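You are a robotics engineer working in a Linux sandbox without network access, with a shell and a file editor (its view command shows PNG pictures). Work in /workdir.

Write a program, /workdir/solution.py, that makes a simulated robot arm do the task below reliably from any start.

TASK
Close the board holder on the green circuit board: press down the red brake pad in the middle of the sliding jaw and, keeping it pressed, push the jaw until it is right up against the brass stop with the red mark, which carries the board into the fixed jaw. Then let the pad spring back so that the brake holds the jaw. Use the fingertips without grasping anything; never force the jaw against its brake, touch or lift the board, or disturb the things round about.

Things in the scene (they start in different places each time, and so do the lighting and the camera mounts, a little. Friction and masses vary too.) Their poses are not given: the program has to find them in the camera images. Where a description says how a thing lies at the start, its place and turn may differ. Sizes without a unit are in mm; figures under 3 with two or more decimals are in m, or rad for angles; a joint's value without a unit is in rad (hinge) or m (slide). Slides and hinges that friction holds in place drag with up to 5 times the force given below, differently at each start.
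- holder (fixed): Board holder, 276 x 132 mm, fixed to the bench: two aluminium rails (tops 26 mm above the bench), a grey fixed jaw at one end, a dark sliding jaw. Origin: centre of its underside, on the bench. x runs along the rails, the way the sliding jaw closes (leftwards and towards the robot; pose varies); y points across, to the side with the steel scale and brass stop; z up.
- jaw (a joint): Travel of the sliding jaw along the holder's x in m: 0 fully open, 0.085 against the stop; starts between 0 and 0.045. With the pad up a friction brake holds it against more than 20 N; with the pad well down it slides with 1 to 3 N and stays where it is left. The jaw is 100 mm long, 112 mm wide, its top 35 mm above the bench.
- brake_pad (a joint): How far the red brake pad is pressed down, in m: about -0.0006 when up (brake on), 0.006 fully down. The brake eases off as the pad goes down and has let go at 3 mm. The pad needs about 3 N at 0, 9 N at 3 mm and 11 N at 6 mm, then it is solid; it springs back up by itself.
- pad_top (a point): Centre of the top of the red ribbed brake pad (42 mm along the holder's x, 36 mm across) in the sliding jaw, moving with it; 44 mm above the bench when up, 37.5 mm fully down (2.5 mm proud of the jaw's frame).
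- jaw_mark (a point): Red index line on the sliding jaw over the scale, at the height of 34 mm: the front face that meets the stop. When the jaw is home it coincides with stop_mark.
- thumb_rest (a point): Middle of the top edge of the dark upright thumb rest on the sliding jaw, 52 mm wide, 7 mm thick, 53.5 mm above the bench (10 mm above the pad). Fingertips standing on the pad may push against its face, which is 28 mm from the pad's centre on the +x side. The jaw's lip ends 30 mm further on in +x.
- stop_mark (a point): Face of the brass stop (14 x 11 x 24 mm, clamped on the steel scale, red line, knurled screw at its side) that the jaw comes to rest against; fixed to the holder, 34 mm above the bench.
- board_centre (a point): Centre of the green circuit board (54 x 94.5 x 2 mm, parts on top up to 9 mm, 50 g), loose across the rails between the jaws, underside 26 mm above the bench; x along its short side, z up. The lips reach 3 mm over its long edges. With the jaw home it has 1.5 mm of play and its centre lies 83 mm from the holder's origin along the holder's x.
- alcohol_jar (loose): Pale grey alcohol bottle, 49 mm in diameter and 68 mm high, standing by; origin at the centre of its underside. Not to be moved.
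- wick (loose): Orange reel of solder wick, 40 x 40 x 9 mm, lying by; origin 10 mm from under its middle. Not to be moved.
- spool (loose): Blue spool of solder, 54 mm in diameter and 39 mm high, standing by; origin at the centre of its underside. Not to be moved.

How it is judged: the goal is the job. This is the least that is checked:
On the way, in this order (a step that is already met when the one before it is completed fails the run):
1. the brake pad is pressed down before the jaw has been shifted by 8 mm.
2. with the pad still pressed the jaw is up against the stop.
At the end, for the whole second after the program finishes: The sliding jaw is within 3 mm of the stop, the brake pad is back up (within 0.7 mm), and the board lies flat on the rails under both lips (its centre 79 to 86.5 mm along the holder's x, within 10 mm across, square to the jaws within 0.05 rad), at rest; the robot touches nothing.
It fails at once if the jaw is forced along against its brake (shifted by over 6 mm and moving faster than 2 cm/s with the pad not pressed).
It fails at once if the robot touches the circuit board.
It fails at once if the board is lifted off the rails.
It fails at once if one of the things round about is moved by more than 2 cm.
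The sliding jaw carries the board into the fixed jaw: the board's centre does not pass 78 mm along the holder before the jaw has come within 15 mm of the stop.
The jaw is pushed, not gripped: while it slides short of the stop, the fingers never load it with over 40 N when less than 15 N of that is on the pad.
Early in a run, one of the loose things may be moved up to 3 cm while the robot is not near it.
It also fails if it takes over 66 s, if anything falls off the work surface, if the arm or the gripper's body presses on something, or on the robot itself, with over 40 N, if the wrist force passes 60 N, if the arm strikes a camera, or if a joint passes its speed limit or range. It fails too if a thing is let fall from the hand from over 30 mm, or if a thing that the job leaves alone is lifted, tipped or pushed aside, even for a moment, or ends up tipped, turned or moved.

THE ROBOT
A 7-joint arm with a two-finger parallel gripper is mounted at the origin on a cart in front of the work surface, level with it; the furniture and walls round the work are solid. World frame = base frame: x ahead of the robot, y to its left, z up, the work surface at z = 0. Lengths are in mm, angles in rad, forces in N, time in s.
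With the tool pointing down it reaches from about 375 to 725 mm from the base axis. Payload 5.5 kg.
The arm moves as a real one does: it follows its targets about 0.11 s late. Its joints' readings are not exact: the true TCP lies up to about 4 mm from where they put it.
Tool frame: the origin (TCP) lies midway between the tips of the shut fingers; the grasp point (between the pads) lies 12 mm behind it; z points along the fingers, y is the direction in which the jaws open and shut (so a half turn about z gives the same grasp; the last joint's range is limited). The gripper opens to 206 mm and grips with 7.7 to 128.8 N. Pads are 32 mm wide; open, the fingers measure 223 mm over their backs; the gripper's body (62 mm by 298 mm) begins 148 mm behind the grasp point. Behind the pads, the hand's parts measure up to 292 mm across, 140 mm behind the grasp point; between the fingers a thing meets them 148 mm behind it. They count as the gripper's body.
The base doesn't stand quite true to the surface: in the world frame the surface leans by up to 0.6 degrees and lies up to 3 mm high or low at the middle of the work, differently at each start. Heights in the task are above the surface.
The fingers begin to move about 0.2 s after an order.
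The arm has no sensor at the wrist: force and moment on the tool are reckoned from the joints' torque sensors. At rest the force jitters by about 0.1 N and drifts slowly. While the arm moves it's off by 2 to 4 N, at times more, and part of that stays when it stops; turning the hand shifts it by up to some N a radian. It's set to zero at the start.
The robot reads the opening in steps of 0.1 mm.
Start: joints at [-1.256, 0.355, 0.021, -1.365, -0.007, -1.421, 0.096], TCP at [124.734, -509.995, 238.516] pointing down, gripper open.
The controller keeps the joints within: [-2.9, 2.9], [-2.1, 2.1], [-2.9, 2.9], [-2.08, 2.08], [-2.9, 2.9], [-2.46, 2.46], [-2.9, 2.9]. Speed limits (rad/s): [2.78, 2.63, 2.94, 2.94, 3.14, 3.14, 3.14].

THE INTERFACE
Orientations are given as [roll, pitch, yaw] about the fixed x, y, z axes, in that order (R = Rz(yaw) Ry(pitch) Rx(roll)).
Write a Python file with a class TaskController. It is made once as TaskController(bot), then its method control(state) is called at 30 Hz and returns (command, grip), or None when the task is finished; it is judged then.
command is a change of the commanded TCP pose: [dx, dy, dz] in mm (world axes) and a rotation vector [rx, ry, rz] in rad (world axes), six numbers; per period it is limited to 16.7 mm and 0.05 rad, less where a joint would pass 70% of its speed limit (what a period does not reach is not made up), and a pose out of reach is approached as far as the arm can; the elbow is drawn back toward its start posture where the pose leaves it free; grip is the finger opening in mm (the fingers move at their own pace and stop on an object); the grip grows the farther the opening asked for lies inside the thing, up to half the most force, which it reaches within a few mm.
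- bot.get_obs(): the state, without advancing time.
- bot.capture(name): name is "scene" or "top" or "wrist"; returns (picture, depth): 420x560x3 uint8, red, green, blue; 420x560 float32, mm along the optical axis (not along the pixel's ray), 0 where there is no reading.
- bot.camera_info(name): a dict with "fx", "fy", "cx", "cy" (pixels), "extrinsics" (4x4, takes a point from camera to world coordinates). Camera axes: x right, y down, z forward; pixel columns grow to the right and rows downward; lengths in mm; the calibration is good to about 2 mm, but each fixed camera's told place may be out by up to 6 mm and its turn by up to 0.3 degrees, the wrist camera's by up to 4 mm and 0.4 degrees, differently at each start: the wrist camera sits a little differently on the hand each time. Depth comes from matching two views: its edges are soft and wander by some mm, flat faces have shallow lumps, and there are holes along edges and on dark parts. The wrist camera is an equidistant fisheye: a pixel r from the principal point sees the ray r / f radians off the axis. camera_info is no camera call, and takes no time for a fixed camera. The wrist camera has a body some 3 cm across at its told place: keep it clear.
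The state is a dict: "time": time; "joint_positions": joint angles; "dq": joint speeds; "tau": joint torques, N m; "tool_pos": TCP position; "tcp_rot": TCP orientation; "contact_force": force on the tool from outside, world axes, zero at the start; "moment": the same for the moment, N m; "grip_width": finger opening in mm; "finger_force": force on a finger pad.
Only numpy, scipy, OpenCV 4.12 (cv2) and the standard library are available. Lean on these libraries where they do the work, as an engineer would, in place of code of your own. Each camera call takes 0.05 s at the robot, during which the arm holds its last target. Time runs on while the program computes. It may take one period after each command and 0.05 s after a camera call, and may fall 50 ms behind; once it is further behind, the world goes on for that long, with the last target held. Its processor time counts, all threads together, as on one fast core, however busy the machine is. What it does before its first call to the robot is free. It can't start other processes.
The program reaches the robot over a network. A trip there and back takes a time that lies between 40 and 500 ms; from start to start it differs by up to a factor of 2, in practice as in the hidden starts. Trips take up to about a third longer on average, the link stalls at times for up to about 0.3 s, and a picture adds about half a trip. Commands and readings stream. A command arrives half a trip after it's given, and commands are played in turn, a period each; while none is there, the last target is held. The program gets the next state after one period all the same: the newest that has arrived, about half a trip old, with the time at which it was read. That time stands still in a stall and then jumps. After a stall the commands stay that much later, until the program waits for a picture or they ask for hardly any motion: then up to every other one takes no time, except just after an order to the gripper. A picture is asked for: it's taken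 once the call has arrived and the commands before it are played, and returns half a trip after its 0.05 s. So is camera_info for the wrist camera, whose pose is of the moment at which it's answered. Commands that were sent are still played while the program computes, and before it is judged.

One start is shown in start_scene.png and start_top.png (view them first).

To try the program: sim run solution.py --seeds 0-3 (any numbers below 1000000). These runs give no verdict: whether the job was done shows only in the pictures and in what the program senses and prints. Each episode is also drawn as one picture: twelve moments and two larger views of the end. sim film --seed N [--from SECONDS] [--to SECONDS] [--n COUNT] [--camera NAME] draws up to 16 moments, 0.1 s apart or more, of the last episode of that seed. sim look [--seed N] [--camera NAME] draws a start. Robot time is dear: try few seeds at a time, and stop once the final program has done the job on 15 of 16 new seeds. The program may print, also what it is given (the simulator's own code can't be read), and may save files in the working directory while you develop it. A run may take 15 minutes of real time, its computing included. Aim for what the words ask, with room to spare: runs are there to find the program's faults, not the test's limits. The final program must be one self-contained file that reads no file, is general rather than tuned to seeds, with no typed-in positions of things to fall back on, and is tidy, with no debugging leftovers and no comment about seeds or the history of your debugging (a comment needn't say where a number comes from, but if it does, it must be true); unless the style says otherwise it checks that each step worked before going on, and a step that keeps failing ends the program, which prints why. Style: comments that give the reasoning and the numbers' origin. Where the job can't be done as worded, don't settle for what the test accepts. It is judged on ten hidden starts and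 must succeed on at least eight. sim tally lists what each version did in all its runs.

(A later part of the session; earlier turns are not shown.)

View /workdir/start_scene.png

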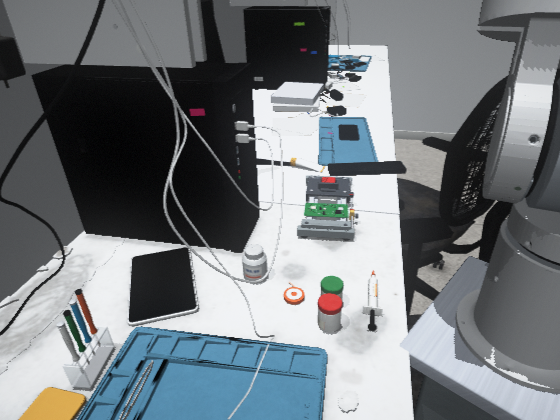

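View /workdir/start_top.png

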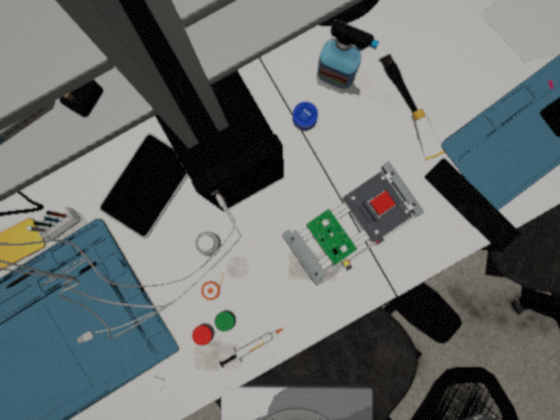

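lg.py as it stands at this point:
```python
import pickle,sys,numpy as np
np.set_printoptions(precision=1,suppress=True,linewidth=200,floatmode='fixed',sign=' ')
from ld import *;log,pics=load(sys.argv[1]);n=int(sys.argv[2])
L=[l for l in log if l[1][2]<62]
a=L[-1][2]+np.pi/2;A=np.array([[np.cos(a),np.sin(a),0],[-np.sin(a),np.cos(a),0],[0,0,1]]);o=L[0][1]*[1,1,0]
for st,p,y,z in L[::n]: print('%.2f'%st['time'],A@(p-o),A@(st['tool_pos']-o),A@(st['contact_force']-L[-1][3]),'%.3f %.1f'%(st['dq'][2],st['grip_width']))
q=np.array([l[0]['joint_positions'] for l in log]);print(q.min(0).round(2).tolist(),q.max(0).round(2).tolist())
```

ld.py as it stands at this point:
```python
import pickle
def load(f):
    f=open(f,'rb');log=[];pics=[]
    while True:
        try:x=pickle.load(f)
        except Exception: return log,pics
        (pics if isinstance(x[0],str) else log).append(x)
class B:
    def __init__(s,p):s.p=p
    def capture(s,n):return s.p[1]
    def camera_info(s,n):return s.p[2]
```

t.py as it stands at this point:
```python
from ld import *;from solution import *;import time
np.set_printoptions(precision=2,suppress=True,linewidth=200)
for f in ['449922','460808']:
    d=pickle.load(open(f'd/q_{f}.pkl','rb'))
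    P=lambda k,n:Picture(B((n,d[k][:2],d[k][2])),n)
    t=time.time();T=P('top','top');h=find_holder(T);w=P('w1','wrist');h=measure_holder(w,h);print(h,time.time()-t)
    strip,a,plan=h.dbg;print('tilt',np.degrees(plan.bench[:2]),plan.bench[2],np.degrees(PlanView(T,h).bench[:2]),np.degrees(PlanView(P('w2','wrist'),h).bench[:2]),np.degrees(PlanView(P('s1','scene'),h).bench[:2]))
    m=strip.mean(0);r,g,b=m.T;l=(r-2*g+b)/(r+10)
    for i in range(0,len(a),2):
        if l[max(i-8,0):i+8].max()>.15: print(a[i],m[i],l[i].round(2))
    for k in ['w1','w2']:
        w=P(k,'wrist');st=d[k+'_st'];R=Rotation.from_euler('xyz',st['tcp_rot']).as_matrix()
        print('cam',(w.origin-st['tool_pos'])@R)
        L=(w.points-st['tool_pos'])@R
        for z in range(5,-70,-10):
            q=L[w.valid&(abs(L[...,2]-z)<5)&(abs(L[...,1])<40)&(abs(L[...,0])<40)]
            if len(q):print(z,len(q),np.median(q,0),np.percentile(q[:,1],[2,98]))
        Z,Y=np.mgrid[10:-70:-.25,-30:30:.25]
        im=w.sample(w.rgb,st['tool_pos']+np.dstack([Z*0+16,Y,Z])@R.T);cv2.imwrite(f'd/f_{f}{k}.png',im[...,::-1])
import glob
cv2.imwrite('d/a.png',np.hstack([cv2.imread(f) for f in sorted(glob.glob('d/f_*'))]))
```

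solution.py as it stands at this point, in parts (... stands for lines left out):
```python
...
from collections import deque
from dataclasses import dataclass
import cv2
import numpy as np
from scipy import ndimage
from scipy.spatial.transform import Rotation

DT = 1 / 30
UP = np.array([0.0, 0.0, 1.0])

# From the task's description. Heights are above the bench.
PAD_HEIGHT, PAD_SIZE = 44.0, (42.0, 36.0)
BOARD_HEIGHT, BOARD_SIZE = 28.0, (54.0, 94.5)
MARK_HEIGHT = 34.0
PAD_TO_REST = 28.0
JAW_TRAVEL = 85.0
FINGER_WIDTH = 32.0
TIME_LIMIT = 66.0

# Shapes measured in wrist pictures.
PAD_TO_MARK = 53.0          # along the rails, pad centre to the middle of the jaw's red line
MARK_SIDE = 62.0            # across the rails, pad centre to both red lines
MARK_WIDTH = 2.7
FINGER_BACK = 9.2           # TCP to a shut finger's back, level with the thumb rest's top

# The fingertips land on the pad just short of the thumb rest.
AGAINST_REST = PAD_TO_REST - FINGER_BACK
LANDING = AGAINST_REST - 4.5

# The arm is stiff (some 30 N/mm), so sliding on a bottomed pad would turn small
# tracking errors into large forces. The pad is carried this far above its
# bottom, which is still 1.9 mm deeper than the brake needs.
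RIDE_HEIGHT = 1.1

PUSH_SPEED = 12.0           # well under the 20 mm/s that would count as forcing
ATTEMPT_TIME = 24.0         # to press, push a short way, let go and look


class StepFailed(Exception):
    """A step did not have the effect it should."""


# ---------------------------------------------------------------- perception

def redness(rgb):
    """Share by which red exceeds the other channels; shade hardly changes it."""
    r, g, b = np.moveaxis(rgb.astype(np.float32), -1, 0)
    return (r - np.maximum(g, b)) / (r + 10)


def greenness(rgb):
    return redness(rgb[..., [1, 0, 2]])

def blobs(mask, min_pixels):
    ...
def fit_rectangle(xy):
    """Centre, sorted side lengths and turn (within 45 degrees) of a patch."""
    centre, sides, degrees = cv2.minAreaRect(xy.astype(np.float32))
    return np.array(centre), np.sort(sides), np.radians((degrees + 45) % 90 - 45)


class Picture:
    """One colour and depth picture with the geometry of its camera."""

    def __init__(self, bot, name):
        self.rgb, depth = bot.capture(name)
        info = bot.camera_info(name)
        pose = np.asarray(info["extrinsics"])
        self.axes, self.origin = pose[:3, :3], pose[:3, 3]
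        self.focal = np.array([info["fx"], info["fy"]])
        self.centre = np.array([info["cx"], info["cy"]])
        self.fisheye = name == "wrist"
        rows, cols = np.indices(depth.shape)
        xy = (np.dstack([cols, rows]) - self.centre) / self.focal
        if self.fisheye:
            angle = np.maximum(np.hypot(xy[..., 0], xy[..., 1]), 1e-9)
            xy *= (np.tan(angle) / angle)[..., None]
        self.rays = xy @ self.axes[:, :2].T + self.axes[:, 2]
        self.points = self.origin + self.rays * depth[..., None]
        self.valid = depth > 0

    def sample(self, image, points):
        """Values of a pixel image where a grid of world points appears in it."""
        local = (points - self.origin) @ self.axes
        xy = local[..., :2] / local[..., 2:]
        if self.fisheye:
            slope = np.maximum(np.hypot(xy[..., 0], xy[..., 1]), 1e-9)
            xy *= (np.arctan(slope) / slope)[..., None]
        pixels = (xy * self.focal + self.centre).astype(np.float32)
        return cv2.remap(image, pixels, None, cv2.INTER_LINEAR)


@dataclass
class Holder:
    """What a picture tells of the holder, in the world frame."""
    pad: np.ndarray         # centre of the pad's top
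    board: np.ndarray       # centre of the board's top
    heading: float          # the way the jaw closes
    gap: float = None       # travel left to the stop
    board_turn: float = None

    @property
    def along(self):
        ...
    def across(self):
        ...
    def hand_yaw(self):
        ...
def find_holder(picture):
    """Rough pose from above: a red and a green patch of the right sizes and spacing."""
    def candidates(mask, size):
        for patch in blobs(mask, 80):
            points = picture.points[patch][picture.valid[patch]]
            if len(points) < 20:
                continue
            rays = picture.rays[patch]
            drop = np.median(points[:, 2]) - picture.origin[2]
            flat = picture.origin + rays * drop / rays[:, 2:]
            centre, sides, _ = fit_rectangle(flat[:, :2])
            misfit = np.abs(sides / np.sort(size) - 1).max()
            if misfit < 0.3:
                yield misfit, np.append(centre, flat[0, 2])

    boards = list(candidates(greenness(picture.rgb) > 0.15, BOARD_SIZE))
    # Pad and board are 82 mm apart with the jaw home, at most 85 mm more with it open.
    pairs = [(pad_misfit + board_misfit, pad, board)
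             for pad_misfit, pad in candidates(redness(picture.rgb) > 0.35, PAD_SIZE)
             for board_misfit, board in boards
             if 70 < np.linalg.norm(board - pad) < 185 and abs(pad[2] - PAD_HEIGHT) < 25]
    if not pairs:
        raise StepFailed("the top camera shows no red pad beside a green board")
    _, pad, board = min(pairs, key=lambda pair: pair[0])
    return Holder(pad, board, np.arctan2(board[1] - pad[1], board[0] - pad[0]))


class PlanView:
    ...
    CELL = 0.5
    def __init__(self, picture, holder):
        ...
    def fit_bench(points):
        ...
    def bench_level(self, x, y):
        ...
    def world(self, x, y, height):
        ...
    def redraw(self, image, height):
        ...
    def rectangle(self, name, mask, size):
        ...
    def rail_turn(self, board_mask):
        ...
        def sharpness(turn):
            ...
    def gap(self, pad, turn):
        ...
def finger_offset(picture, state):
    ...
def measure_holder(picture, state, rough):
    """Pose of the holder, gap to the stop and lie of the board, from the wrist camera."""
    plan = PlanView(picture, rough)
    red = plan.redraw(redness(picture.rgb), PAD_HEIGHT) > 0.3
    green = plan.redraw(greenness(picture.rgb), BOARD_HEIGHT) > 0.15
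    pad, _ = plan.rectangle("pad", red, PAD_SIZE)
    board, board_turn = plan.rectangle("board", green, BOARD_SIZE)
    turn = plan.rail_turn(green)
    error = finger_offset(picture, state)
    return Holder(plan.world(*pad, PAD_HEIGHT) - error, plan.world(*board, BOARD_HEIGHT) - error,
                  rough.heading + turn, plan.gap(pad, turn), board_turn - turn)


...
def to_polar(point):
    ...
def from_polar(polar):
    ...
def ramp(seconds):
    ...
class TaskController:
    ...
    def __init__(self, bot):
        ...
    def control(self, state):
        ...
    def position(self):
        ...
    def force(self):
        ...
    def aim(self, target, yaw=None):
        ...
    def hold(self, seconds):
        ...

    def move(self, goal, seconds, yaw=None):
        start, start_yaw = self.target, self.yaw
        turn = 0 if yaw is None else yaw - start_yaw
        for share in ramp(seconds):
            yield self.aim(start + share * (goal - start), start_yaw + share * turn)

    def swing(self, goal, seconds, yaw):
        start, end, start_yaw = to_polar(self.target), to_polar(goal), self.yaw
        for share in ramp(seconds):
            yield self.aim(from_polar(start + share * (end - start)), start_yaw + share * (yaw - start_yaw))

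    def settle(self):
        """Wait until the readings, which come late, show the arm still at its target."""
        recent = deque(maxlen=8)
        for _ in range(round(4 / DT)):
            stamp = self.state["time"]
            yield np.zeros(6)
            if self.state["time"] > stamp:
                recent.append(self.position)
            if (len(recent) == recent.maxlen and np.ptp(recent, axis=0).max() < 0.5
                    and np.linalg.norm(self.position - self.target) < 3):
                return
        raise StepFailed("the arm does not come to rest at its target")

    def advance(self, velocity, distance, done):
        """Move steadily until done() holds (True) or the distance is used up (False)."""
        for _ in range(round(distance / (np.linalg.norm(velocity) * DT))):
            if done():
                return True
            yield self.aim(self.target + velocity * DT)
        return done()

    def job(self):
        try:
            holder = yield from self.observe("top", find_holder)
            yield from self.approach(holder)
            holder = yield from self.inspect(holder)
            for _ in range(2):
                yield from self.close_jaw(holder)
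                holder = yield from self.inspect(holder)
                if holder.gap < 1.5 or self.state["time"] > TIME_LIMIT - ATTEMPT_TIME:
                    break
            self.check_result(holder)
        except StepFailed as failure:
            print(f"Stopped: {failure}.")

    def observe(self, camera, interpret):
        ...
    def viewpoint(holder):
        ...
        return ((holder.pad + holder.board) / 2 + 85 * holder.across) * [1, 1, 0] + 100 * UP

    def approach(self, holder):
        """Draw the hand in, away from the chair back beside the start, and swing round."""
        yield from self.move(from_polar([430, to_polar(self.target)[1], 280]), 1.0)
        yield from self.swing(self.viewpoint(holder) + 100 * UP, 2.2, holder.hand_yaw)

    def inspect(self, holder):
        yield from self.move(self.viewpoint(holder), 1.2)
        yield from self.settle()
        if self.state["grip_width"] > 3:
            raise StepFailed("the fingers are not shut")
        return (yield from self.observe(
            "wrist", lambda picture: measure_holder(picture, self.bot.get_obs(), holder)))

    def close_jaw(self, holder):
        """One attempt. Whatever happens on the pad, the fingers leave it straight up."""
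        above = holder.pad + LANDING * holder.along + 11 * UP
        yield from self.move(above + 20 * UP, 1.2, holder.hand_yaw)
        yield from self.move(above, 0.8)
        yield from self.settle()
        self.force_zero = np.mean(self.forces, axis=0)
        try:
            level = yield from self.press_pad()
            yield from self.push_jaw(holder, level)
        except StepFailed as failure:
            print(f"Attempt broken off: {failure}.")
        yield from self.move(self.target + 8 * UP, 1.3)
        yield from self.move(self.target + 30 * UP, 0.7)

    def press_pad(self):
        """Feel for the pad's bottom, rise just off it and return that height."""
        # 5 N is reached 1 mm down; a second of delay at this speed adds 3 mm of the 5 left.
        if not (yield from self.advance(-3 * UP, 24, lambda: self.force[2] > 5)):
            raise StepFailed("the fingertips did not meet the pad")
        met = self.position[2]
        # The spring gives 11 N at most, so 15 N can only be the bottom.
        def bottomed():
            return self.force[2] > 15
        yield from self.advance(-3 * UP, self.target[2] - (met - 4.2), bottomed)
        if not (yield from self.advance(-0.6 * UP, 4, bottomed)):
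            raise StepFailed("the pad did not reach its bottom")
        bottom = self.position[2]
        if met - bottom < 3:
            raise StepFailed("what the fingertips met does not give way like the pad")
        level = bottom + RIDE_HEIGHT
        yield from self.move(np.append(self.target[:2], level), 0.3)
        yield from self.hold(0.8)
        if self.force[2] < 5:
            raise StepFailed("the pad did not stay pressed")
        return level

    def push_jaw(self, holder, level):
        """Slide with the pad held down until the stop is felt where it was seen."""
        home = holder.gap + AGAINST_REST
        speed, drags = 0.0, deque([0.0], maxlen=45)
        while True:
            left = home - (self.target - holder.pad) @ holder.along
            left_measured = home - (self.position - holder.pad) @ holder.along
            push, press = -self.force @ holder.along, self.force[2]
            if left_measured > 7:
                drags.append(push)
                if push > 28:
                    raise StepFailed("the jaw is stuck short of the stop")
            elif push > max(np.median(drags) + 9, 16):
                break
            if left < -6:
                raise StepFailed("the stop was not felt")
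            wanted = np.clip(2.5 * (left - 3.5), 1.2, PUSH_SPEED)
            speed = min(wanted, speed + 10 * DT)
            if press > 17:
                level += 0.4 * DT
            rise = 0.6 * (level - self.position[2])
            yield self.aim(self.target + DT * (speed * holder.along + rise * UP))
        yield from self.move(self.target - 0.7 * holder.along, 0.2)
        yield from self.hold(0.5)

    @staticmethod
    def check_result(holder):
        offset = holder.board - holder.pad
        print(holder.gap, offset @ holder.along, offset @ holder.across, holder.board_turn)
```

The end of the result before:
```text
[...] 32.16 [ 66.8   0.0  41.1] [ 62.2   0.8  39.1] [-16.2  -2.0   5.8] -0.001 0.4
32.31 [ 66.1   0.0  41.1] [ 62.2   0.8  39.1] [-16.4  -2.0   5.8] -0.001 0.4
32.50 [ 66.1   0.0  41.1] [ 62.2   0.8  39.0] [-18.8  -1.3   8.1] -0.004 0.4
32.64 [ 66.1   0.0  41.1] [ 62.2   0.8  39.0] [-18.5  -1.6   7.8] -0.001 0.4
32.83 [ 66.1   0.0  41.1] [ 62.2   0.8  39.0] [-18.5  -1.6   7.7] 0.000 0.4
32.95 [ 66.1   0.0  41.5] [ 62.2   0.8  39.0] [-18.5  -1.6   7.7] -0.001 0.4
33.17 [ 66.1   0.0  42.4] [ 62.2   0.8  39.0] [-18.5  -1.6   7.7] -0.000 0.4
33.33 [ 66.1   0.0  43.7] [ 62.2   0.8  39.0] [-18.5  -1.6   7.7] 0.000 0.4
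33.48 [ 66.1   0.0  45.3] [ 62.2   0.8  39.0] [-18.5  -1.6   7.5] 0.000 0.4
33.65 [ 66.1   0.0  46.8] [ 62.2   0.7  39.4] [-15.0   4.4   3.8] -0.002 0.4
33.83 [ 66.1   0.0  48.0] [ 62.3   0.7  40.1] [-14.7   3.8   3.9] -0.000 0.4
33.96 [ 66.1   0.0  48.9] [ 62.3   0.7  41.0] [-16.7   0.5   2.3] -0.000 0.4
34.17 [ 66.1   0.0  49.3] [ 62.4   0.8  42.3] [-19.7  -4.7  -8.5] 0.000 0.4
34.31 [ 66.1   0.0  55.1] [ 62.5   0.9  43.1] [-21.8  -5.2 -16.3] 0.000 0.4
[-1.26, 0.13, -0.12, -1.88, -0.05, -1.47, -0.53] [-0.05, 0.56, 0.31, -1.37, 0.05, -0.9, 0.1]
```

```bash
cd /workdir; cat > ed.py <<'E'
s=open('solution.py').read()
def rep(a,b):
    global s
    assert s.count(a)==1,a
    s=s.replace(a,b)
a=s.index("# From the task's description");b=s.index('class StepFailed')
s=s[:a]+'''# From the task's description. Heights are above the bench.
PAD_HEIGHT, PAD_SIZE = 44.0, (42.0, 36.0)
BOARD_HEIGHT = 28.0
MARK_HEIGHT = 34.0
JAW_TRAVEL = 85.0
FINGER_WIDTH = 32.0
TIME_LIMIT = 66.0

# The board is described as 54 x 94.5 but measures about 60 x 104 in the
# pictures; this size with its tolerance admits both.
BOARD_SIZE = (57.0, 100.0)

# Measured in wrist pictures.
PAD_TO_MARK = 53.0          # along the rails, pad centre to the middle of the jaw's red line
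MARK_SIDE = 62.0            # across the rails, pad centre to both red lines
MARK_WIDTH = 2.7
PAD_TO_BOARD = 87.5         # centre to centre with the jaw home

# Measured by touch: the shut fingers meet the thumb rest with the TCP this far
# past the pad's centre. They land on the pad a little short of that.
AGAINST_REST = 16.5
LANDING = AGAINST_REST - 4.0

# The arm is stiff (some 30 N/mm), so sliding on a bottomed pad would turn small
# tracking errors into large forces. The pad is carried this far above its
# bottom, which is still 2 mm deeper than the brake needs.
RIDE_HEIGHT = 1.0
# Joint friction leaves the hand about this far below its target while it pushes.
PUSH_SAG = 2.0

PUSH_SPEED = 12.0           # well under the 20 mm/s that would count as forcing
CREEP_SPEED = 1.6           # at some 5 N/mm sideways, a second of delay adds 8 N
HOME_GAP = 1.5              # half of what the task allows
ATTEMPT_TIME = 26.0         # to press, push a short way, let go and look


'''+s[b:]
rep('holder.gap < 1.5','holder.gap < HOME_GAP')
rep('''    # Pad and board are 82 mm apart with the jaw home, at most 85 mm more with it open.
''','')
rep('''             if 70 < np.linalg.norm(board - pad) < 185 and abs(pad[2] - PAD_HEIGHT) < 25]''',
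'''             if -15 < np.linalg.norm(board - pad) - PAD_TO_BOARD < JAW_TRAVEL + 15
             and abs(pad[2] - PAD_HEIGHT) < 25]''')
a=s.index('    def close_jaw')
s=s[:a]+'''    def close_jaw(self, holder):
        """One attempt. Whatever happens on the pad, the fingers leave it again."""
        # 11 mm is clear of the thumb rest and of the camera's error in height.
        above = holder.pad + LANDING * holder.along + 11 * UP
        yield from self.move(above + 20 * UP, 1.2, holder.hand_yaw)
        yield from self.move(above, 0.8)
        yield from self.settle()
        self.force_zero = np.mean(self.forces, axis=0)
        try:
            level = yield from self.press_pad()
            yield from self.push_jaw(holder, level)
        except StepFailed as failure:
            print(f"Attempt broken off: {failure}.")
        yield from self.release_pad(holder)

    def press_pad(self):
        """Feel for the pad's bottom, ease off and return the height to push at."""
        def bottomed():
            return self.force[2] > 15       # the spring alone gives 11 N at most

        # 5 N is reached 1 mm down; a second of delay at this speed adds 4 mm of the 5 left.
        if not (yield from self.advance(-4 * UP, 24, lambda: self.force[2] > 5)):
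            raise StepFailed("the fingertips did not meet the pad")
        met = self.position[2]
        yield from self.advance(-3 * UP, self.target[2] - (met - 4.8), bottomed)
        if not (yield from self.advance(-0.8 * UP, 4, bottomed)):
            raise StepFailed("the pad did not reach its bottom")
        bottom = self.position[2]
        if met - bottom < 3:
            raise StepFailed("what the fingertips met does not give way like the pad")
        level = bottom + RIDE_HEIGHT
        yield from self.move(np.append(self.target[:2], level + PUSH_SAG), 0.4)
        return level

    def push_jaw(self, holder, level):
        """Slide with the pad held down until the stop is felt where it was seen."""
        home = holder.pad + (holder.gap + AGAINST_REST) * holder.along
        start = self.position
        speed, drags = 0.0, deque([0.0], maxlen=45)
        while True:
            push, press = -self.force @ holder.along, self.force[2]
            # The jaw's drag (up to 15 N) is learnt on the way; the stop is a rise
            # above it by twice the force reading's error.
            if (home - self.position) @ holder.along > 8:
                drags.append(push)
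                if push > 26:
                    raise StepFailed("the jaw is stuck short of the stop")
            elif push > max(np.median(drags) + 8, 14):
                return
            if self.position[2] > level + 1.8:
                raise StepFailed("the pad did not stay pressed")
            left = (home - self.target) @ holder.along
            if left < -11:
                raise StepFailed("the stop was not felt")
            speed = min(np.clip(2.5 * (left - 1), CREEP_SPEED, PUSH_SPEED), speed + 10 * DT)
            rise = 0.0
            # Hold the height once the joints are all moving, gently because of the
            # delay. If the bench rises and the pad bottoms, go up with it.
            if (self.position - start) @ holder.along > 2:
                if press > 16:
                    level += 0.4 * DT
                rise = 0.7 * (level - self.position[2])
            yield self.aim(self.target + DT * (speed * holder.along + rise * UP))

    def release_pad(self, holder):
        """Stop pushing, let the brake take hold, and only then draw back from the thumb rest."""
        lead = (self.target - self.position) @ holder.along
        yield from self.move(self.target - lead * holder.along, 0.5)
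        yield from self.move(self.target + 6 * UP, 1.0)
        yield from self.move(self.target + 5 * UP - 5 * holder.along, 0.8)
        yield from self.move(self.target + 30 * UP, 0.8)

    @staticmethod
    def check_result(holder):
        offset = holder.board - holder.pad
        if holder.gap >= HOME_GAP:
            raise StepFailed(f"the jaw is still {holder.gap:.1f} mm from the stop")
        if (abs(offset @ holder.along - PAD_TO_BOARD) > 3.5 or abs(offset @ holder.across) > 10
                or abs(holder.board_turn) > 0.05):
            raise StepFailed("the jaw is home but the board does not lie square between the jaws")
        print(f"Done: the jaw is {max(holder.gap, 0):.1f} mm from the stop and the board is seated.")
'''
open('solution.py','w').write(s)
E
python3 ed.py; cat solution.py wrap.txt > dev.py; sim run dev.py --seeds 1-3; python3 lg.py d/r_460808.pkl 6 | tail -n +20
```

```text
seed 1: ran (34.52 s, 0.28 s of it while the program computed)
  peaks (forces smoothed over 0.04 s; joint_speed as a share of its limit): {'wrist_N': 22.48, 'joint_speed': 0.23}
  printed:
    d/r_460808.pkl
    Done: the jaw is 0.0 mm from the stop and the board is seated.
seed 2: ran (35.35 s, 0.27 s of it while the program computed)
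  peaks (forces smoothed over 0.04 s; joint_speed as a share of its limit): {'wrist_N': 19.86, 'joint_speed': 0.2}
  printed:
    d/r_433271.pkl
    Done: the jaw is 0.0 mm from the stop and the board is seated.
seed 3: ran (34.18 s, 0.25 s of it while the program computed)
  peaks (forces smoothed over 0.04 s; joint_speed as a share of its limit): {'wrist_N': 21.35, 'joint_speed': 0.18}
  printed:
    d/r_437159.pkl
    Done: the jaw is 0.2 mm from the stop and the board is seated.
seed 1 drawn, picture: /workdir/pics/film_10_1.png
seed 2 drawn, picture: /workdir/pics/film_10_2.png
seed 3 drawn, picture: /workdir/pics/film_10_3.png
3 run
12.57 [  0.0   0.0  44.1] [-1.0 -0.2 47.1] [-0.5  0.2  0.5] -0.008 0.4
12.70 [  0.0   0.0  43.3] [-1.1 -0.3 46.6] [-0.2  0.2  0.6] -0.008 0.4
12.96 [  0.0   0.0  42.5] [-1.3 -0.5 45.7] [-0.2  0.2  0.5] -0.007 0.4
13.18 [  0.0   0.0  41.7] [-0.7 -0.1 44.5] [-0.5  0.4  0.4] -0.007 0.4
13.38 [  0.0   0.0  40.9] [-0.4  0.2 43.6] [-0.5 -0.0  0.7] -0.007 0.4
13.57 [  0.0   0.0  40.1] [-0.4  0.2 42.8] [-0.6 -0.2  0.8] -0.006 0.4
13.71 [  0.0   0.0  39.3] [-0.4  0.2 42.2] [-0.3 -0.3  1.8] -0.006 0.4
13.95 [  0.0   0.0  38.5] [-0.4  0.2 41.3] [ 0.5 -0.3  4.0] -0.005 0.4
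14.12 [  0.0   0.0  37.8] [-0.4  0.2 40.7] [ 0.9 -0.3  6.0] -0.006 0.4
14.38 [  0.0   0.0  37.2] [-0.4  0.2 39.7] [ 1.8 -0.1  8.7] -0.005 0.4
14.57 [  0.0   0.0  36.6] [-0.4  0.2 39.0] [ 2.2 -0.1  9.4] -0.004 0.4
14.75 [  0.0   0.0  36.0] [-0.4  0.2 38.4] [ 2.1 -0.2  9.7] -0.005 0.4
14.97 [  0.0   0.0  35.8] [-0.4  0.2 37.8] [ 2.6 -0.1 10.0] -0.003 0.4
15.16 [  0.0   0.0  35.7] [-0.4  0.2 37.2] [  2.4   0.3  10.3] -0.004 0.4
15.34 [  0.0   0.0  35.5] [-0.4  0.2 36.7] [  2.3   0.1  10.0] -0.005 0.4
15.53 [  0.0   0.0  35.3] [-0.4  0.2 36.5] [  2.2   0.1  10.3] -0.003 0.4
15.78 [  0.0   0.0  35.2] [-0.4  0.2 36.3] [  2.3   0.2  10.2] -0.003 0.4
15.97 [  0.0   0.0  35.0] [-0.4  0.2 36.1] [  2.3   0.3  10.2] -0.003 0.4
16.17 [  0.0   0.0  34.9] [-0.4  0.2 36.0] [  2.2   0.4  10.5] -0.002 0.4
16.38 [  0.0   0.0  34.7] [-0.4  0.2 35.9] [  2.8   0.4  13.8] -0.002 0.4
16.54 [  0.0   0.0  34.9] [-0.4  0.2 35.8] [  3.3   0.4  16.3] -0.003 0.4
16.69 [  0.0   0.0  37.7] [-0.4  0.2 35.8] [  3.7   0.4  18.7] -0.002 0.4
16.89 [  0.0   0.0  38.8] [-0.4  0.2 35.8] [  4.3   0.3  21.7] -0.002 0.4
17.17 [  0.4   0.0  38.8] [-0.4  0.2 35.8] [ 3.4 -0.2 21.2] -0.000 0.4
17.37 [ 1.2 -0.0 38.8] [-0.4  0.3 35.8] [ 0.5 -2.0 19.2] -0.001 0.4
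17.52 [ 2.3 -0.0 38.8] [-0.3  0.3 35.8] [-0.2 -2.1 18.0] -0.001 0.4
17.75 [ 3.9 -0.0 38.8] [-0.3  0.3 35.9] [-3.2 -1.8 13.6] -0.004 0.4
17.96 [ 5.9 -0.0 38.8] [-0.2  0.2 35.9] [-4.5 -0.4 10.1] -0.006 0.4
18.13 [ 8.2 -0.0 38.8] [  0.1   0.2  36.2] [-5.3  0.1 10.1] -0.005 0.4
18.38 [10.6 -0.0 38.9] [  3.4   0.3  36.3] [-5.9 -1.8 10.0] -0.005 0.4
18.57 [13.0 -0.0 39.0] [  5.7   0.3  36.3] [-6.0 -1.4  9.6] -0.009 0.4
18.78 [15.4 -0.0 39.0] [  7.9   0.3  36.3] [-6.3 -1.5  9.2] -0.008 0.4
18.94 [17.8 -0.0 39.1] [  9.7   0.3  36.4] [-7.1 -1.6  9.3] -0.009 0.4
19.13 [20.2 -0.0 39.2] [ 12.1   0.3  36.5] [-7.3 -1.4  9.3] -0.008 0.4
19.36 [22.6 -0.0 39.2] [ 14.8   0.3  36.6] [-7.5 -2.1  9.0] -0.008 0.4
19.56 [25.0 -0.0 39.2] [ 17.2   0.4  36.6] [-7.7 -1.7  9.0] -0.008 0.4
19.78 [27.4 -0.0 39.3] [ 19.9   0.4  36.7] [-7.4 -1.0  8.8] -0.008 0.4
19.89 [29.8 -0.0 39.3] [ 21.1   0.4  36.7] [-7.4 -1.1  8.5] -0.009 0.4
20.16 [ 32.2   0.0  39.3] [ 24.4   0.4  36.8] [-7.0 -1.3  8.4] -0.009 0.4
20.34 [ 34.6   0.0  39.3] [ 26.5   0.4  36.8] [-6.9 -1.2  8.0] -0.008 0.4
20.56 [ 37.0   0.0  39.3] [ 29.1   0.4  36.9] [-7.4 -1.4  8.3] -0.008 0.4
20.73 [ 39.4   0.0  39.3] [ 31.2   0.4  36.9] [-7.5 -0.8  9.0] -0.009 0.4
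20.96 [ 41.8   0.0  39.3] [ 33.9   0.5  36.9] [-7.4 -0.9  8.7] -0.008 0.4
21.17 [ 44.2   0.0  39.3] [ 36.4   0.5  36.9] [-8.1 -1.0  8.5] -0.009 0.4
21.38 [ 46.6   0.0  39.3] [ 38.9   0.5  36.9] [-7.6 -1.1  8.8] -0.009 0.4
21.57 [ 49.0   0.0  39.3] [ 41.2   0.5  36.9] [-7.5 -1.5  9.1] -0.009 0.4
21.69 [ 51.4   0.0  39.3] [ 42.7   0.5  36.9] [-7.2 -1.2  9.3] -0.009 0.4
21.98 [ 53.8   0.0  39.2] [ 46.1   0.5  36.9] [-6.8 -1.0  8.7] -0.009 0.4
22.18 [ 56.2   0.0  39.2] [ 48.5   0.5  36.9] [-6.8 -1.4  8.8] -0.009 0.4
22.34 [ 58.6   0.0  39.2] [ 50.5   0.6  36.9] [-6.9 -1.5  9.1] -0.010 0.4
22.57 [ 60.7   0.0  39.2] [ 53.3   0.6  36.9] [-6.4 -1.5  9.5] -0.009 0.4
22.77 [ 62.0   0.0  39.2] [ 55.7   0.6  36.9] [-6.6 -1.9  9.6] -0.010 0.4
22.97 [ 62.7   0.0  39.2] [ 58.0   0.6  36.9] [-6.2 -2.1  9.7] -0.008 0.4
23.12 [ 63.2   0.0  39.2] [ 59.7   0.6  36.9] [-5.7 -1.9  9.9] -0.006 0.4
23.38 [63.5 -0.0 39.1] [ 60.2   0.6  37.1] [-9.2 -1.3  9.9] -0.006 0.4
23.56 [63.8 -0.0 39.1] [ 60.7   0.7  37.2] [-8.9 -1.1  9.7] -0.004 0.4
23.78 [64.1 -0.0 39.1] [ 61.5   0.7  37.1] [-9.1 -1.8  9.7] -0.004 0.4
23.98 [64.4 -0.0 39.0] [ 61.5   0.7  37.1] [-9.8 -1.2  9.6] -0.004 0.4
24.18 [64.8 -0.0 39.0] [ 61.9   0.8  37.0] [-9.3 -1.0  9.8] -0.004 0.4
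24.36 [65.1 -0.0 39.0] [ 62.2   0.8  37.0] [-9.3 -0.9  9.6] -0.004 0.4
24.54 [65.4 -0.0 38.9] [ 62.5   0.8  37.0] [-9.3 -1.0  9.6] -0.003 0.4
24.77 [65.7 -0.0 38.9] [ 62.8   0.8  37.0] [-9.5 -1.0  9.6] -0.004 0.4
24.97 [66.0 -0.0 38.9] [ 63.1   0.8  36.9] [-9.4 -1.0  9.6] -0.003 0.4
25.18 [66.4 -0.0 38.9] [ 63.4   0.8  36.9] [-10.0  -1.1   9.7] -0.003 0.4
25.36 [66.7 -0.0 38.9] [ 63.7   0.8  36.9] [-9.6 -1.1  9.6] -0.002 0.4
25.57 [67.0 -0.0 38.9] [ 64.0   0.8  36.9] [-9.4 -1.1  9.6] -0.003 0.4
25.73 [67.3 -0.0 38.9] [ 64.4   0.8  36.9] [-9.3 -1.4  9.7] -0.003 0.4
25.98 [67.6 -0.0 38.9] [ 64.8   0.8  36.9] [-9.6 -1.3  9.4] -0.003 0.4
26.16 [68.0 -0.0 38.9] [ 64.8   0.8  36.9] [-10.6  -1.1   8.6] -0.003 0.4
26.38 [68.3 -0.0 38.9] [ 64.8   0.8  37.0] [-11.7  -1.2   7.7] -0.002 0.4
26.57 [68.6 -0.0 38.8] [ 64.9   0.8  37.0] [-13.3  -1.1   6.4] -0.003 0.4
26.77 [68.9 -0.0 38.8] [ 64.9   0.8  37.0] [-14.7  -0.8   5.0] -0.003 0.4
26.96 [68.9 -0.0 38.8] [ 64.9   0.8  37.0] [-16.0  -0.7   3.9] -0.003 0.4
27.14 [66.8 -0.0 38.8] [ 64.9   0.8  37.0] [-16.8  -0.7   3.0] -0.001 0.4
27.37 [64.9 -0.0 38.8] [ 64.9   0.8  37.0] [-18.8  -0.5   1.4] -0.003 0.4
27.57 [64.9 -0.0 39.2] [ 64.9   0.8  37.0] [-18.3  -1.1   1.3] -0.000 0.4
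27.75 [64.9 -0.0 40.6] [ 64.8   0.7  37.1] [-7.2  5.7  7.1] -0.000 0.4
27.95 [64.9 -0.0 42.4] [ 64.8   0.7  37.4] [-8.0  7.1  5.7] 0.001 0.4
28.17 [64.9 -0.0 44.0] [ 64.9   0.6  37.7] [-9.7  6.3  5.4] 0.000 0.4
28.35 [64.9 -0.0 44.8] [ 64.9   0.6  38.2] [-11.3   5.6   4.9] -0.000 0.4
28.51 [64.3 -0.0 45.4] [ 65.0   0.6  38.7] [-12.8   5.2   3.9] -0.001 0.4
28.77 [62.7 -0.0 47.0] [ 65.0   0.5  40.3] [-12.2   4.1  -0.5] 0.000 0.4
28.98 [60.9 -0.0 48.8] [ 65.1   0.4  40.8] [-12.3   3.4  -2.8] -0.000 0.4
29.18 [59.9 -0.0 49.8] [ 65.0   0.5  41.8] [-3.7 -2.1 -0.8] -0.001 0.4
29.37 [59.9 -0.0 53.2] [ 63.6   1.7  45.4] [ 0.9 -0.8 -2.0] -0.000 0.4
[-1.26, 0.15, -0.12, -1.86, -0.05, -1.47, -1.08] [-0.1, 0.57, 0.3, -1.37, 0.05, -0.87, 0.1]
```

```bash
cd /workdir; cat > sm.py <<'E'
import sys
from ld import *;from solution import *
tiles=[]
for f in sys.argv[1:]:
    log,pics=load(f)
    t=np.array([l[0]['time'] for l in log]);P=np.array([l[0]['tool_pos'] for l in log]);T=np.array([l[1] for l in log])
    F=np.array([l[0]['contact_force']-l[3] for l in log])
    top=Picture(B(pics[0]),'top');h0=find_holder(top)
    def meas(p,h):
        w=Picture(B(p),'wrist')
        C=P+Rotation.from_euler('xyz',[l[0]['tcp_rot'] for l in log]).apply([81.34,-6.07,-257])
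        return w,measure_holder(w,log[np.argmin(np.linalg.norm(C-w.origin,axis=1))][0],h)
    try: w1,h=meas(pics[1],h0);w,h2=meas(pics[-1],h)
    except Exception as e: print(f,e);continue
    s=(P-h.pad)@h.along;push=-F@h.along
    ib=np.argmax(F[:,2]>15);bot=P[ib,2];ie=ib+np.argmax(((T-h.pad)@h.along*(T[:,2]<bot+6))[ib:])
    m=np.arange(ib,ie);m=m[(s[m]>s[ib]+1)];m2=m[s[m]<s[ib]+h.gap-1]
    ic=ib-np.argmax(F[ib::-1,2]<2)
    o=h2.board-h2.pad
    Q=top.points[cv2.erode(top.valid.astype('u1'),np.ones((3,3)))>0];Q=Q[(Q[:,2]>190)&(Q[:,2]<450)]-P[ie]
    cl=np.sort(np.hypot(np.maximum(abs(Q@h.along)-149,0),np.maximum(abs(Q@h.across)-31,0)))[3]
    cc=np.sort(np.hypot(Q@h.along,Q@h.across+81))[3]
    print(f'{f[4:10]} n{len(pics)} hd {np.degrees(h.heading):.0f} ({np.degrees(h.heading-h0.heading):+.1f},{np.degrees(h2.heading-h.heading):+.1f}) gap {h.gap:.1f} moved {(h2.pad-h.pad)@h.along:.1f}/{(h2.pad-h.pad)@h.across:+.1f} end {h2.gap:.1f} | touch {P[ic,2]-h.pad[2]:+.1f} ride {P[m,2].min()-bot:.1f}..{P[m,2].max()-bot:.1f} Fz {F[m2,2].min():.0f}..{F[m2,2].max():.0f} drag {np.median(push[m2]):.0f}/{push[m2].max():.0f} max {push[ib:ie+40].max():.0f} rest {s[ie]-h.gap:.1f} tgt {(T[ie]-h.pad)@h.along-h.gap-AGAINST_REST:.1f} | board {o@h2.along:.1f} {o@h2.across:+.1f} {h2.board_turn:+.3f} clr {cl:.0f} {cc:.0f} q4 {min(l[0]["joint_positions"][3] for l in log):.2f}')
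    pl=PlanView(w,h2);tiles.append(cv2.resize((255*(pl.redraw(w.rgb,34.)[:,::-1,::-1][:,180:640]/255)**.7).astype('u1'),None,fx=1,fy=1))
while len(tiles)%4:tiles.append(tiles[0]*0)
cv2.imwrite('d/a.png',np.vstack([np.hstack(tiles[i:i+4]) for i in range(0,len(tiles),4)]))
E
sim run dev.py --seeds 4-8 | grep -v drawn | tee o.txt; python3 sm.py d/r_460808.pkl d/r_433271.pkl d/r_437159.pkl $(grep -o 'd/r_.*pkl' o.txt)
```

View /workdir/d/a.png

```text
seed 4: ran (32.69 s, 0.27 s of it while the program computed)
  peaks (forces smoothed over 0.04 s; joint_speed as a share of its limit): {'wrist_N': 21.86, 'joint_speed': 0.18}
  printed:
    d/r_459687.pkl
    Done: the jaw is 0.2 mm from the stop and the board is seated.
seed 5: ran (35.29 s, 0.28 s of it while the program computed)
  peaks (forces smoothed over 0.04 s; joint_speed as a share of its limit): {'wrist_N': 23.29, 'joint_speed': 0.16}
  printed:
    d/r_426330.pkl
    Done: the jaw is 0.0 mm from the stop and the board is seated.
seed 6: ran (35.61 s, 0.27 s of it while the program computed)
  peaks (forces smoothed over 0.04 s; joint_speed as a share of its limit): {'wrist_N': 22.42, 'joint_speed': 0.17}
  printed:
    d/r_443824.pkl
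    Done: the jaw is 0.0 mm from the stop and the board is seated.
seed 7: ran (32.92 s, 0.28 s of it while the program computed)
  peaks (forces smoothed over 0.04 s; joint_speed as a share of its limit): {'wrist_N': 22.88, 'joint_speed': 0.18}
  printed:
    d/r_444371.pkl
    Done: the jaw is 0.4 mm from the stop and the board is seated.
seed 8: ran (35.28 s, 0.23 s of it while the program computed)
  peaks (forces smoothed over 0.04 s; joint_speed as a share of its limit): {'wrist_N': 21.97, 'joint_speed': 0.18}
  printed:
    d/r_429774.pkl
    Done: the jaw is 0.0 mm from the stop and the board is seated.
5 run
460808 n3 hd 130 (-0.4,+0.2) gap 60.8 moved 58.6/-1.7 end -0.2 | touch -0.3 ride 0.4..1.3 Fz 8..10 drag 7/8 max 19 rest 16.5 tgt 4.2 | board 88.3 -0.1 -0.003 clr 169 128 q4 -1.86
433271 n3 hd 108 (-1.2,+0.0) gap 73.2 moved 72.1/-0.0 end -0.0 | touch +2.1 ride 0.1..1.2 Fz 9..11 drag 6/8 max 18 rest 17.6 tgt 4.9 | board 87.7 +1.7 -0.000 clr 67 54 q4 -1.96
437159 n3 hd 121 (-0.4,-0.2) gap 52.2 moved 50.6/-0.5 end 0.2 | touch -2.0 ride 0.0..1.3 Fz 10..13 drag 4/4 max 19 rest 16.6 tgt 4.0 | board 87.8 -0.2 +0.003 clr 90 43 q4 -1.91
459687 n3 hd 108 (+0.2,+0.0) gap 46.0 moved 44.6/-0.8 end 0.2 | touch +3.2 ride 0.1..1.2 Fz 9..11 drag 2/4 max 19 rest 16.8 tgt 4.5 | board 88.0 -0.5 -0.000 clr 76 97 q4 -1.93
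426330 n3 hd 113 (-0.2,+0.4) gap 83.6 moved 82.7/-0.0 end 0.0 | touch +3.9 ride 0.1..1.3 Fz 8..11 drag 7/8 max 18 rest 17.0 tgt 4.2 | board 88.7 -0.6 -0.007 clr 104 117 q4 -1.85
443824 n3 hd 115 (-1.2,+0.8) gap 55.2 moved 53.1/-0.8 end -0.2 | touch -0.7 ride 0.1..1.2 Fz 9..11 drag 7/8 max 19 rest 16.2 tgt 3.6 | board 88.5 +0.3 -0.014 clr 72 90 q4 -1.79
444371 n3 hd 112 (-1.4,+0.2) gap 49.8 moved 48.4/-0.7 end 0.4 | touch +1.5 ride 0.3..1.2 Fz 8..10 drag 7/8 max 19 rest 16.9 tgt 4.7 | board 88.3 +1.4 -0.003 clr 83 73 q4 -1.91
429774 n3 hd 126 (+0.0,+0.4) gap 81.2 moved 79.3/-1.2 end -0.2 | touch +0.5 ride 0.2..1.3 Fz 9..11 drag 6/7 max 17 rest 16.7 tgt 3.9 | board 88.2 -1.9 -0.007 clr 99 49 q4 -1.89
```

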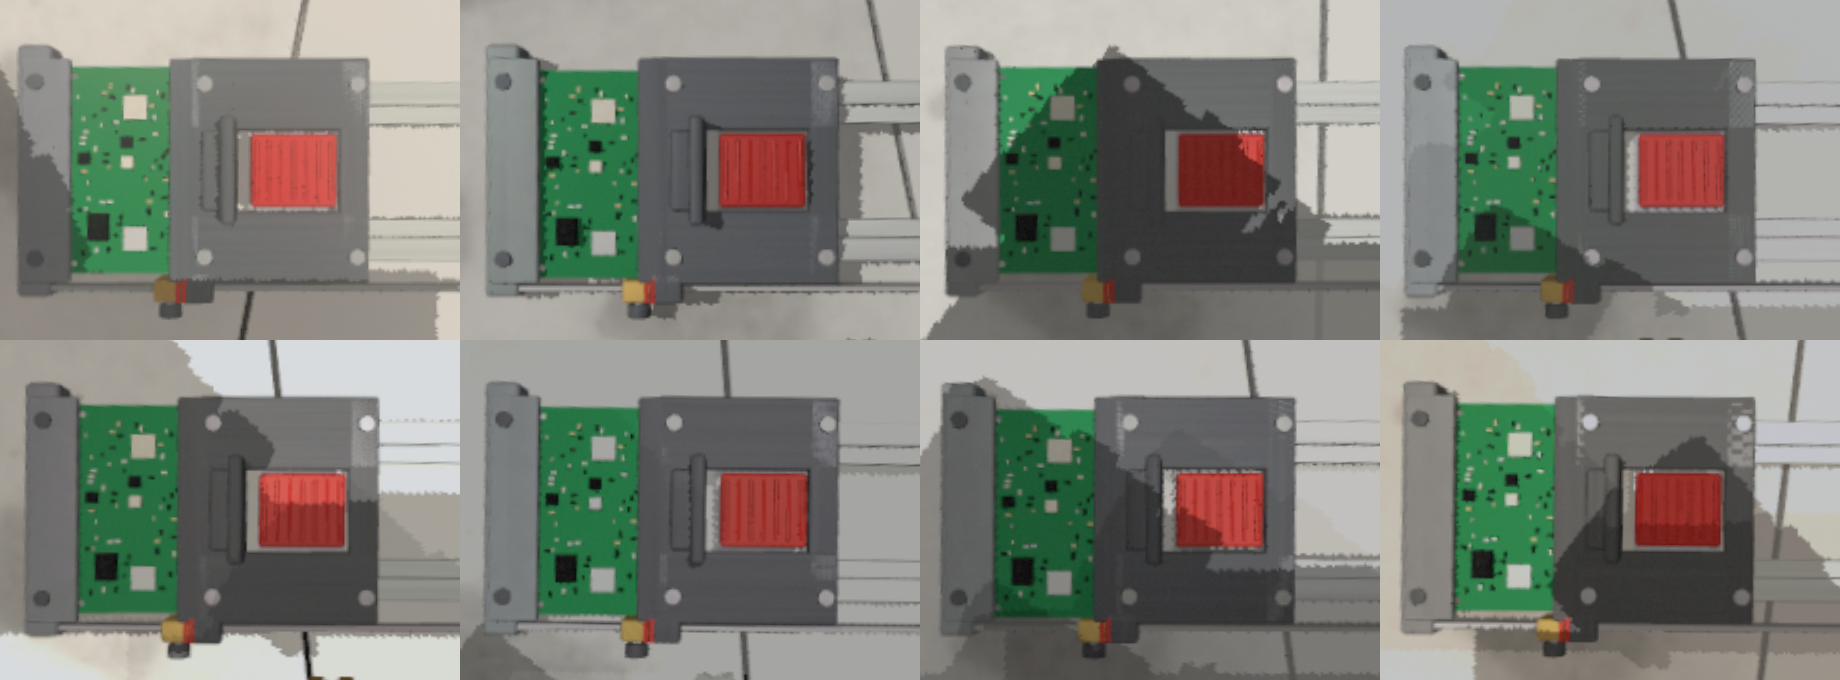

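```bash
cd /workdir; cat > ed.py <<'E'
s=open('solution.py').read()
def rep(a,b):
    global s
    assert s.count(a)==1,a
    s=s.replace(a,b)
rep('''# pictures; this size with its tolerance admits both.
BOARD_SIZE = (57.0, 100.0)''','''# pictures, and 49 x 104 under the lips; this size with its tolerance admits all.
BOARD_SIZE = (54.0, 100.0)''')
rep('''    board_turn: float = None
''','''    board_turn: float = None
    pad_height: float = None
''')
rep('''    error = finger_offset(picture, state)
''','''    pad_height = np.median(plan.redraw(plan.heights, PAD_HEIGHT)[
        np.hypot(plan.x - pad[0], plan.y - pad[1]) < 14])
    error = finger_offset(picture, state)
''')
rep("board_turn - turn)","board_turn - turn, pad_height)")
rep('''        if (abs(offset @''','''        # Depth is good to a mm or two: enough to tell a pad left 5 mm down.
        if holder.pad_height < PAD_HEIGHT - 3:
            raise StepFailed("the pad has not sprung back")
        if (abs(offset @''')
rep('''        print(f"Done: the jaw is {max(holder.gap, 0):.1f} mm from the stop and the board is seated.")''',
'''        print(f"Done: jaw {max(0, holder.gap):.1f} mm from the stop, pad up, board seated.")''')
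rep('''        raise StepFailed("the arm does not come to rest at its target")''',
'''        if np.linalg.norm(self.position - self.target) >= 3:
            raise StepFailed("the arm does not reach its target")''')
rep('''    def swing(self, goal, seconds, yaw):
''','''    def swing(self, goal, seconds, yaw):
        """Move round the base axis, as a straight line would pass too close to it."""
''')
rep('''        """Draw the hand in, away from the chair back beside the start, and swing round."""
''','''        """Draw the hand in, away from the chair back beside the start, and swing round."""
        # A radius of 430 keeps the arm compact, yet 55 mm outside its least reach.
''')
rep('''    def inspect(self, holder):
''','''    def inspect(self, holder):
        """Measure the holder with the arm at rest, as the camera's pose is told late."""
''')
rep('''            if self.position[2] > level + 1.8:
''','''            if self.position[2] > level + 1.8:      # the brake would bite at 2 mm
''')
rep('''            if left < -11:
''','''            if left < -11:      # the arm gives about 5 mm before the stop is felt
''')
rep('''    def job(self):
''','''    def job(self):
        """Find, close and check, with a second attempt if it is needed and time allows."""
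''')
open('solution.py','w').write(s)
E
python3 ed.py; sed -i 's/ clr {cl/ padh {h.pad_height:.1f} {h2.pad_height:.1f} cam {(P[ie]-81*h.across)[:2].round()} clr {cl/' sm.py
python3 sm.py d/r_460808.pkl d/r_433271.pkl d/r_437159.pkl $(grep -o 'd/r_.*pkl' o.txt) | cut -d'|' -f3
cat solution.py wrap.txt | sed 's/if push > 26:/if push > 26 or (holder.gap > 35 and (home - self.position) @ holder.along < 24):/' > fault.py; sim run fault.py --seeds 9 | tee o2.txt
```

```text
 board 88.3 -0.1 -0.003 padh 44.3 44.3 cam [530. -75.] clr 169 128 q4 -1.86
 board 87.7 +1.7 -0.000 padh 44.4 44.6 cam [553.   4.] clr 67 54 q4 -1.96
 board 87.8 -0.2 +0.003 padh 44.4 44.6 cam [556.   3.] clr 90 43 q4 -1.91
 board 88.0 -0.5 -0.000 padh 44.3 44.4 cam [569. -57.] clr 76 97 q4 -1.93
 board 88.7 -0.6 -0.007 padh 44.6 44.7 cam [564. -79.] clr 104 117 q4 -1.85
 board 88.5 +0.3 -0.014 padh 44.6 44.6 cam [605. -58.] clr 72 90 q4 -1.79
 board 88.3 +1.4 -0.003 padh 44.6 44.8 cam [566. -38.] clr 83 73 q4 -1.91
 board 88.2 -1.9 -0.007 padh 44.6 44.6 cam [548.   6.] clr 99 49 q4 -1.89
seed 9: ran (52.45 s, 0.45 s of it while the program computed)
  peaks (forces smoothed over 0.04 s; joint_speed as a share of its limit): {'wrist_N': 22.06, 'joint_speed': 0.21}
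  printed:
    d/r_433043.pkl
    Attempt broken off: the jaw is stuck short of the stop.
    Done: jaw 0.2 mm from the stop, pad up, board seated.
seed 9 drawn, picture: /workdir/pics/film_16_9.png
1 run
```

```bash
cd /workdir; for i in $(seq 100 139); do echo $i $(sim look --seed $i --camera top | cut -d' ' -f2); done > looks.txt
cat > t.py <<'E'
from ld import *;from solution import *;import glob
np.set_printoptions(precision=0,suppress=True)
n=np.array([.866,.5,0]);t=np.array([-.5,.866,0])
for f in glob.glob('d/r_*')[:6]:
    log,pics=load(f);w=Picture(B(pics[-1]),'wrist')
    Q=w.points[(cv2.erode(w.valid.astype('u1'),np.ones((3,3)))>0)&(w.rgb.max(2)<25)];Q=Q[(Q[:,2]>40)&(Q[:,1]>-20)&(Q@n>450)]
    print('tower n',np.percentile(Q@n,[2,50,98]),'t',np.percentile(Q@t,[.5,99]),'z',Q[:,2].max().round())
log,pics=load('d/r_459687.pkl');T=Picture(B(pics[0]),'top')
sift=cv2.SIFT_create();k0,d0=sift.detectAndCompute(T.rgb,None);R=[]
for l in open('looks.txt'):
    sd,f=l.split();im=cv2.imread(f)[...,::-1].copy();k,d=sift.detectAndCompute(im,None)
    m=[a for a,b in cv2.BFMatcher().knnMatch(d,d0,2) if a.distance<.75*b.distance]
    H,_=cv2.findHomography(np.float32([k[a.queryIdx].pt for a in m]),np.float32([k0[a.trainIdx].pt for a in m]),cv2.RANSAC,1.5)
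    im=cv2.warpPerspective(im,H,(560,420));W=T.origin+T.rays*(36-T.origin[2])/T.rays[...,2:]
    near=np.hypot(W[...,0]-490,W[...,1]+90)<185
    pad=W[blobs((redness(im)>.35)&near,50)[0]].mean(0);bd=W[blobs((greenness(im)>.15)&near,50)[0]].mean(0)
    a=(bd-pad)/np.linalg.norm(bd-pad);c=np.cross(UP,a);r,g,b=im.astype(float).transpose(2,0,1)
    sc=cv2.blur((np.minimum(r,g)-b)/(g+10),(3,3))*(abs((W-pad)@c-62)<8)*(abs((W-pad)@a-125)<40)
    st=W.reshape(-1,3)[sc.argmax()];tcp=pad+a*((st-pad)@a-8-54+17)
    R.append([int(sd),np.degrees(np.arctan2(a[1],a[0])),tcp@n,tcp@t,(tcp-81*c)@n,(tcp-81*c)@t,(tcp+149*a-31*c)@n])
R=np.array(R);print(R[np.argsort(-R[:,4])][:14]);print(R.min(0),R.max(0))
E
python3 t.py
```

```text
Traceback (most recent call last):
  File "/workdir/t.py", line 7, in <module>
    print('tower n',np.percentile(Q@n,[2,50,98]),'t',np.percentile(Q@t,[.5,99]),'z',Q[:,2].max().round())
                    ~~~~~~~~~~~~~^^^^^^^^^^^^^^^
IndexError: index -1 is out of bounds for axis 0 with size 0
```

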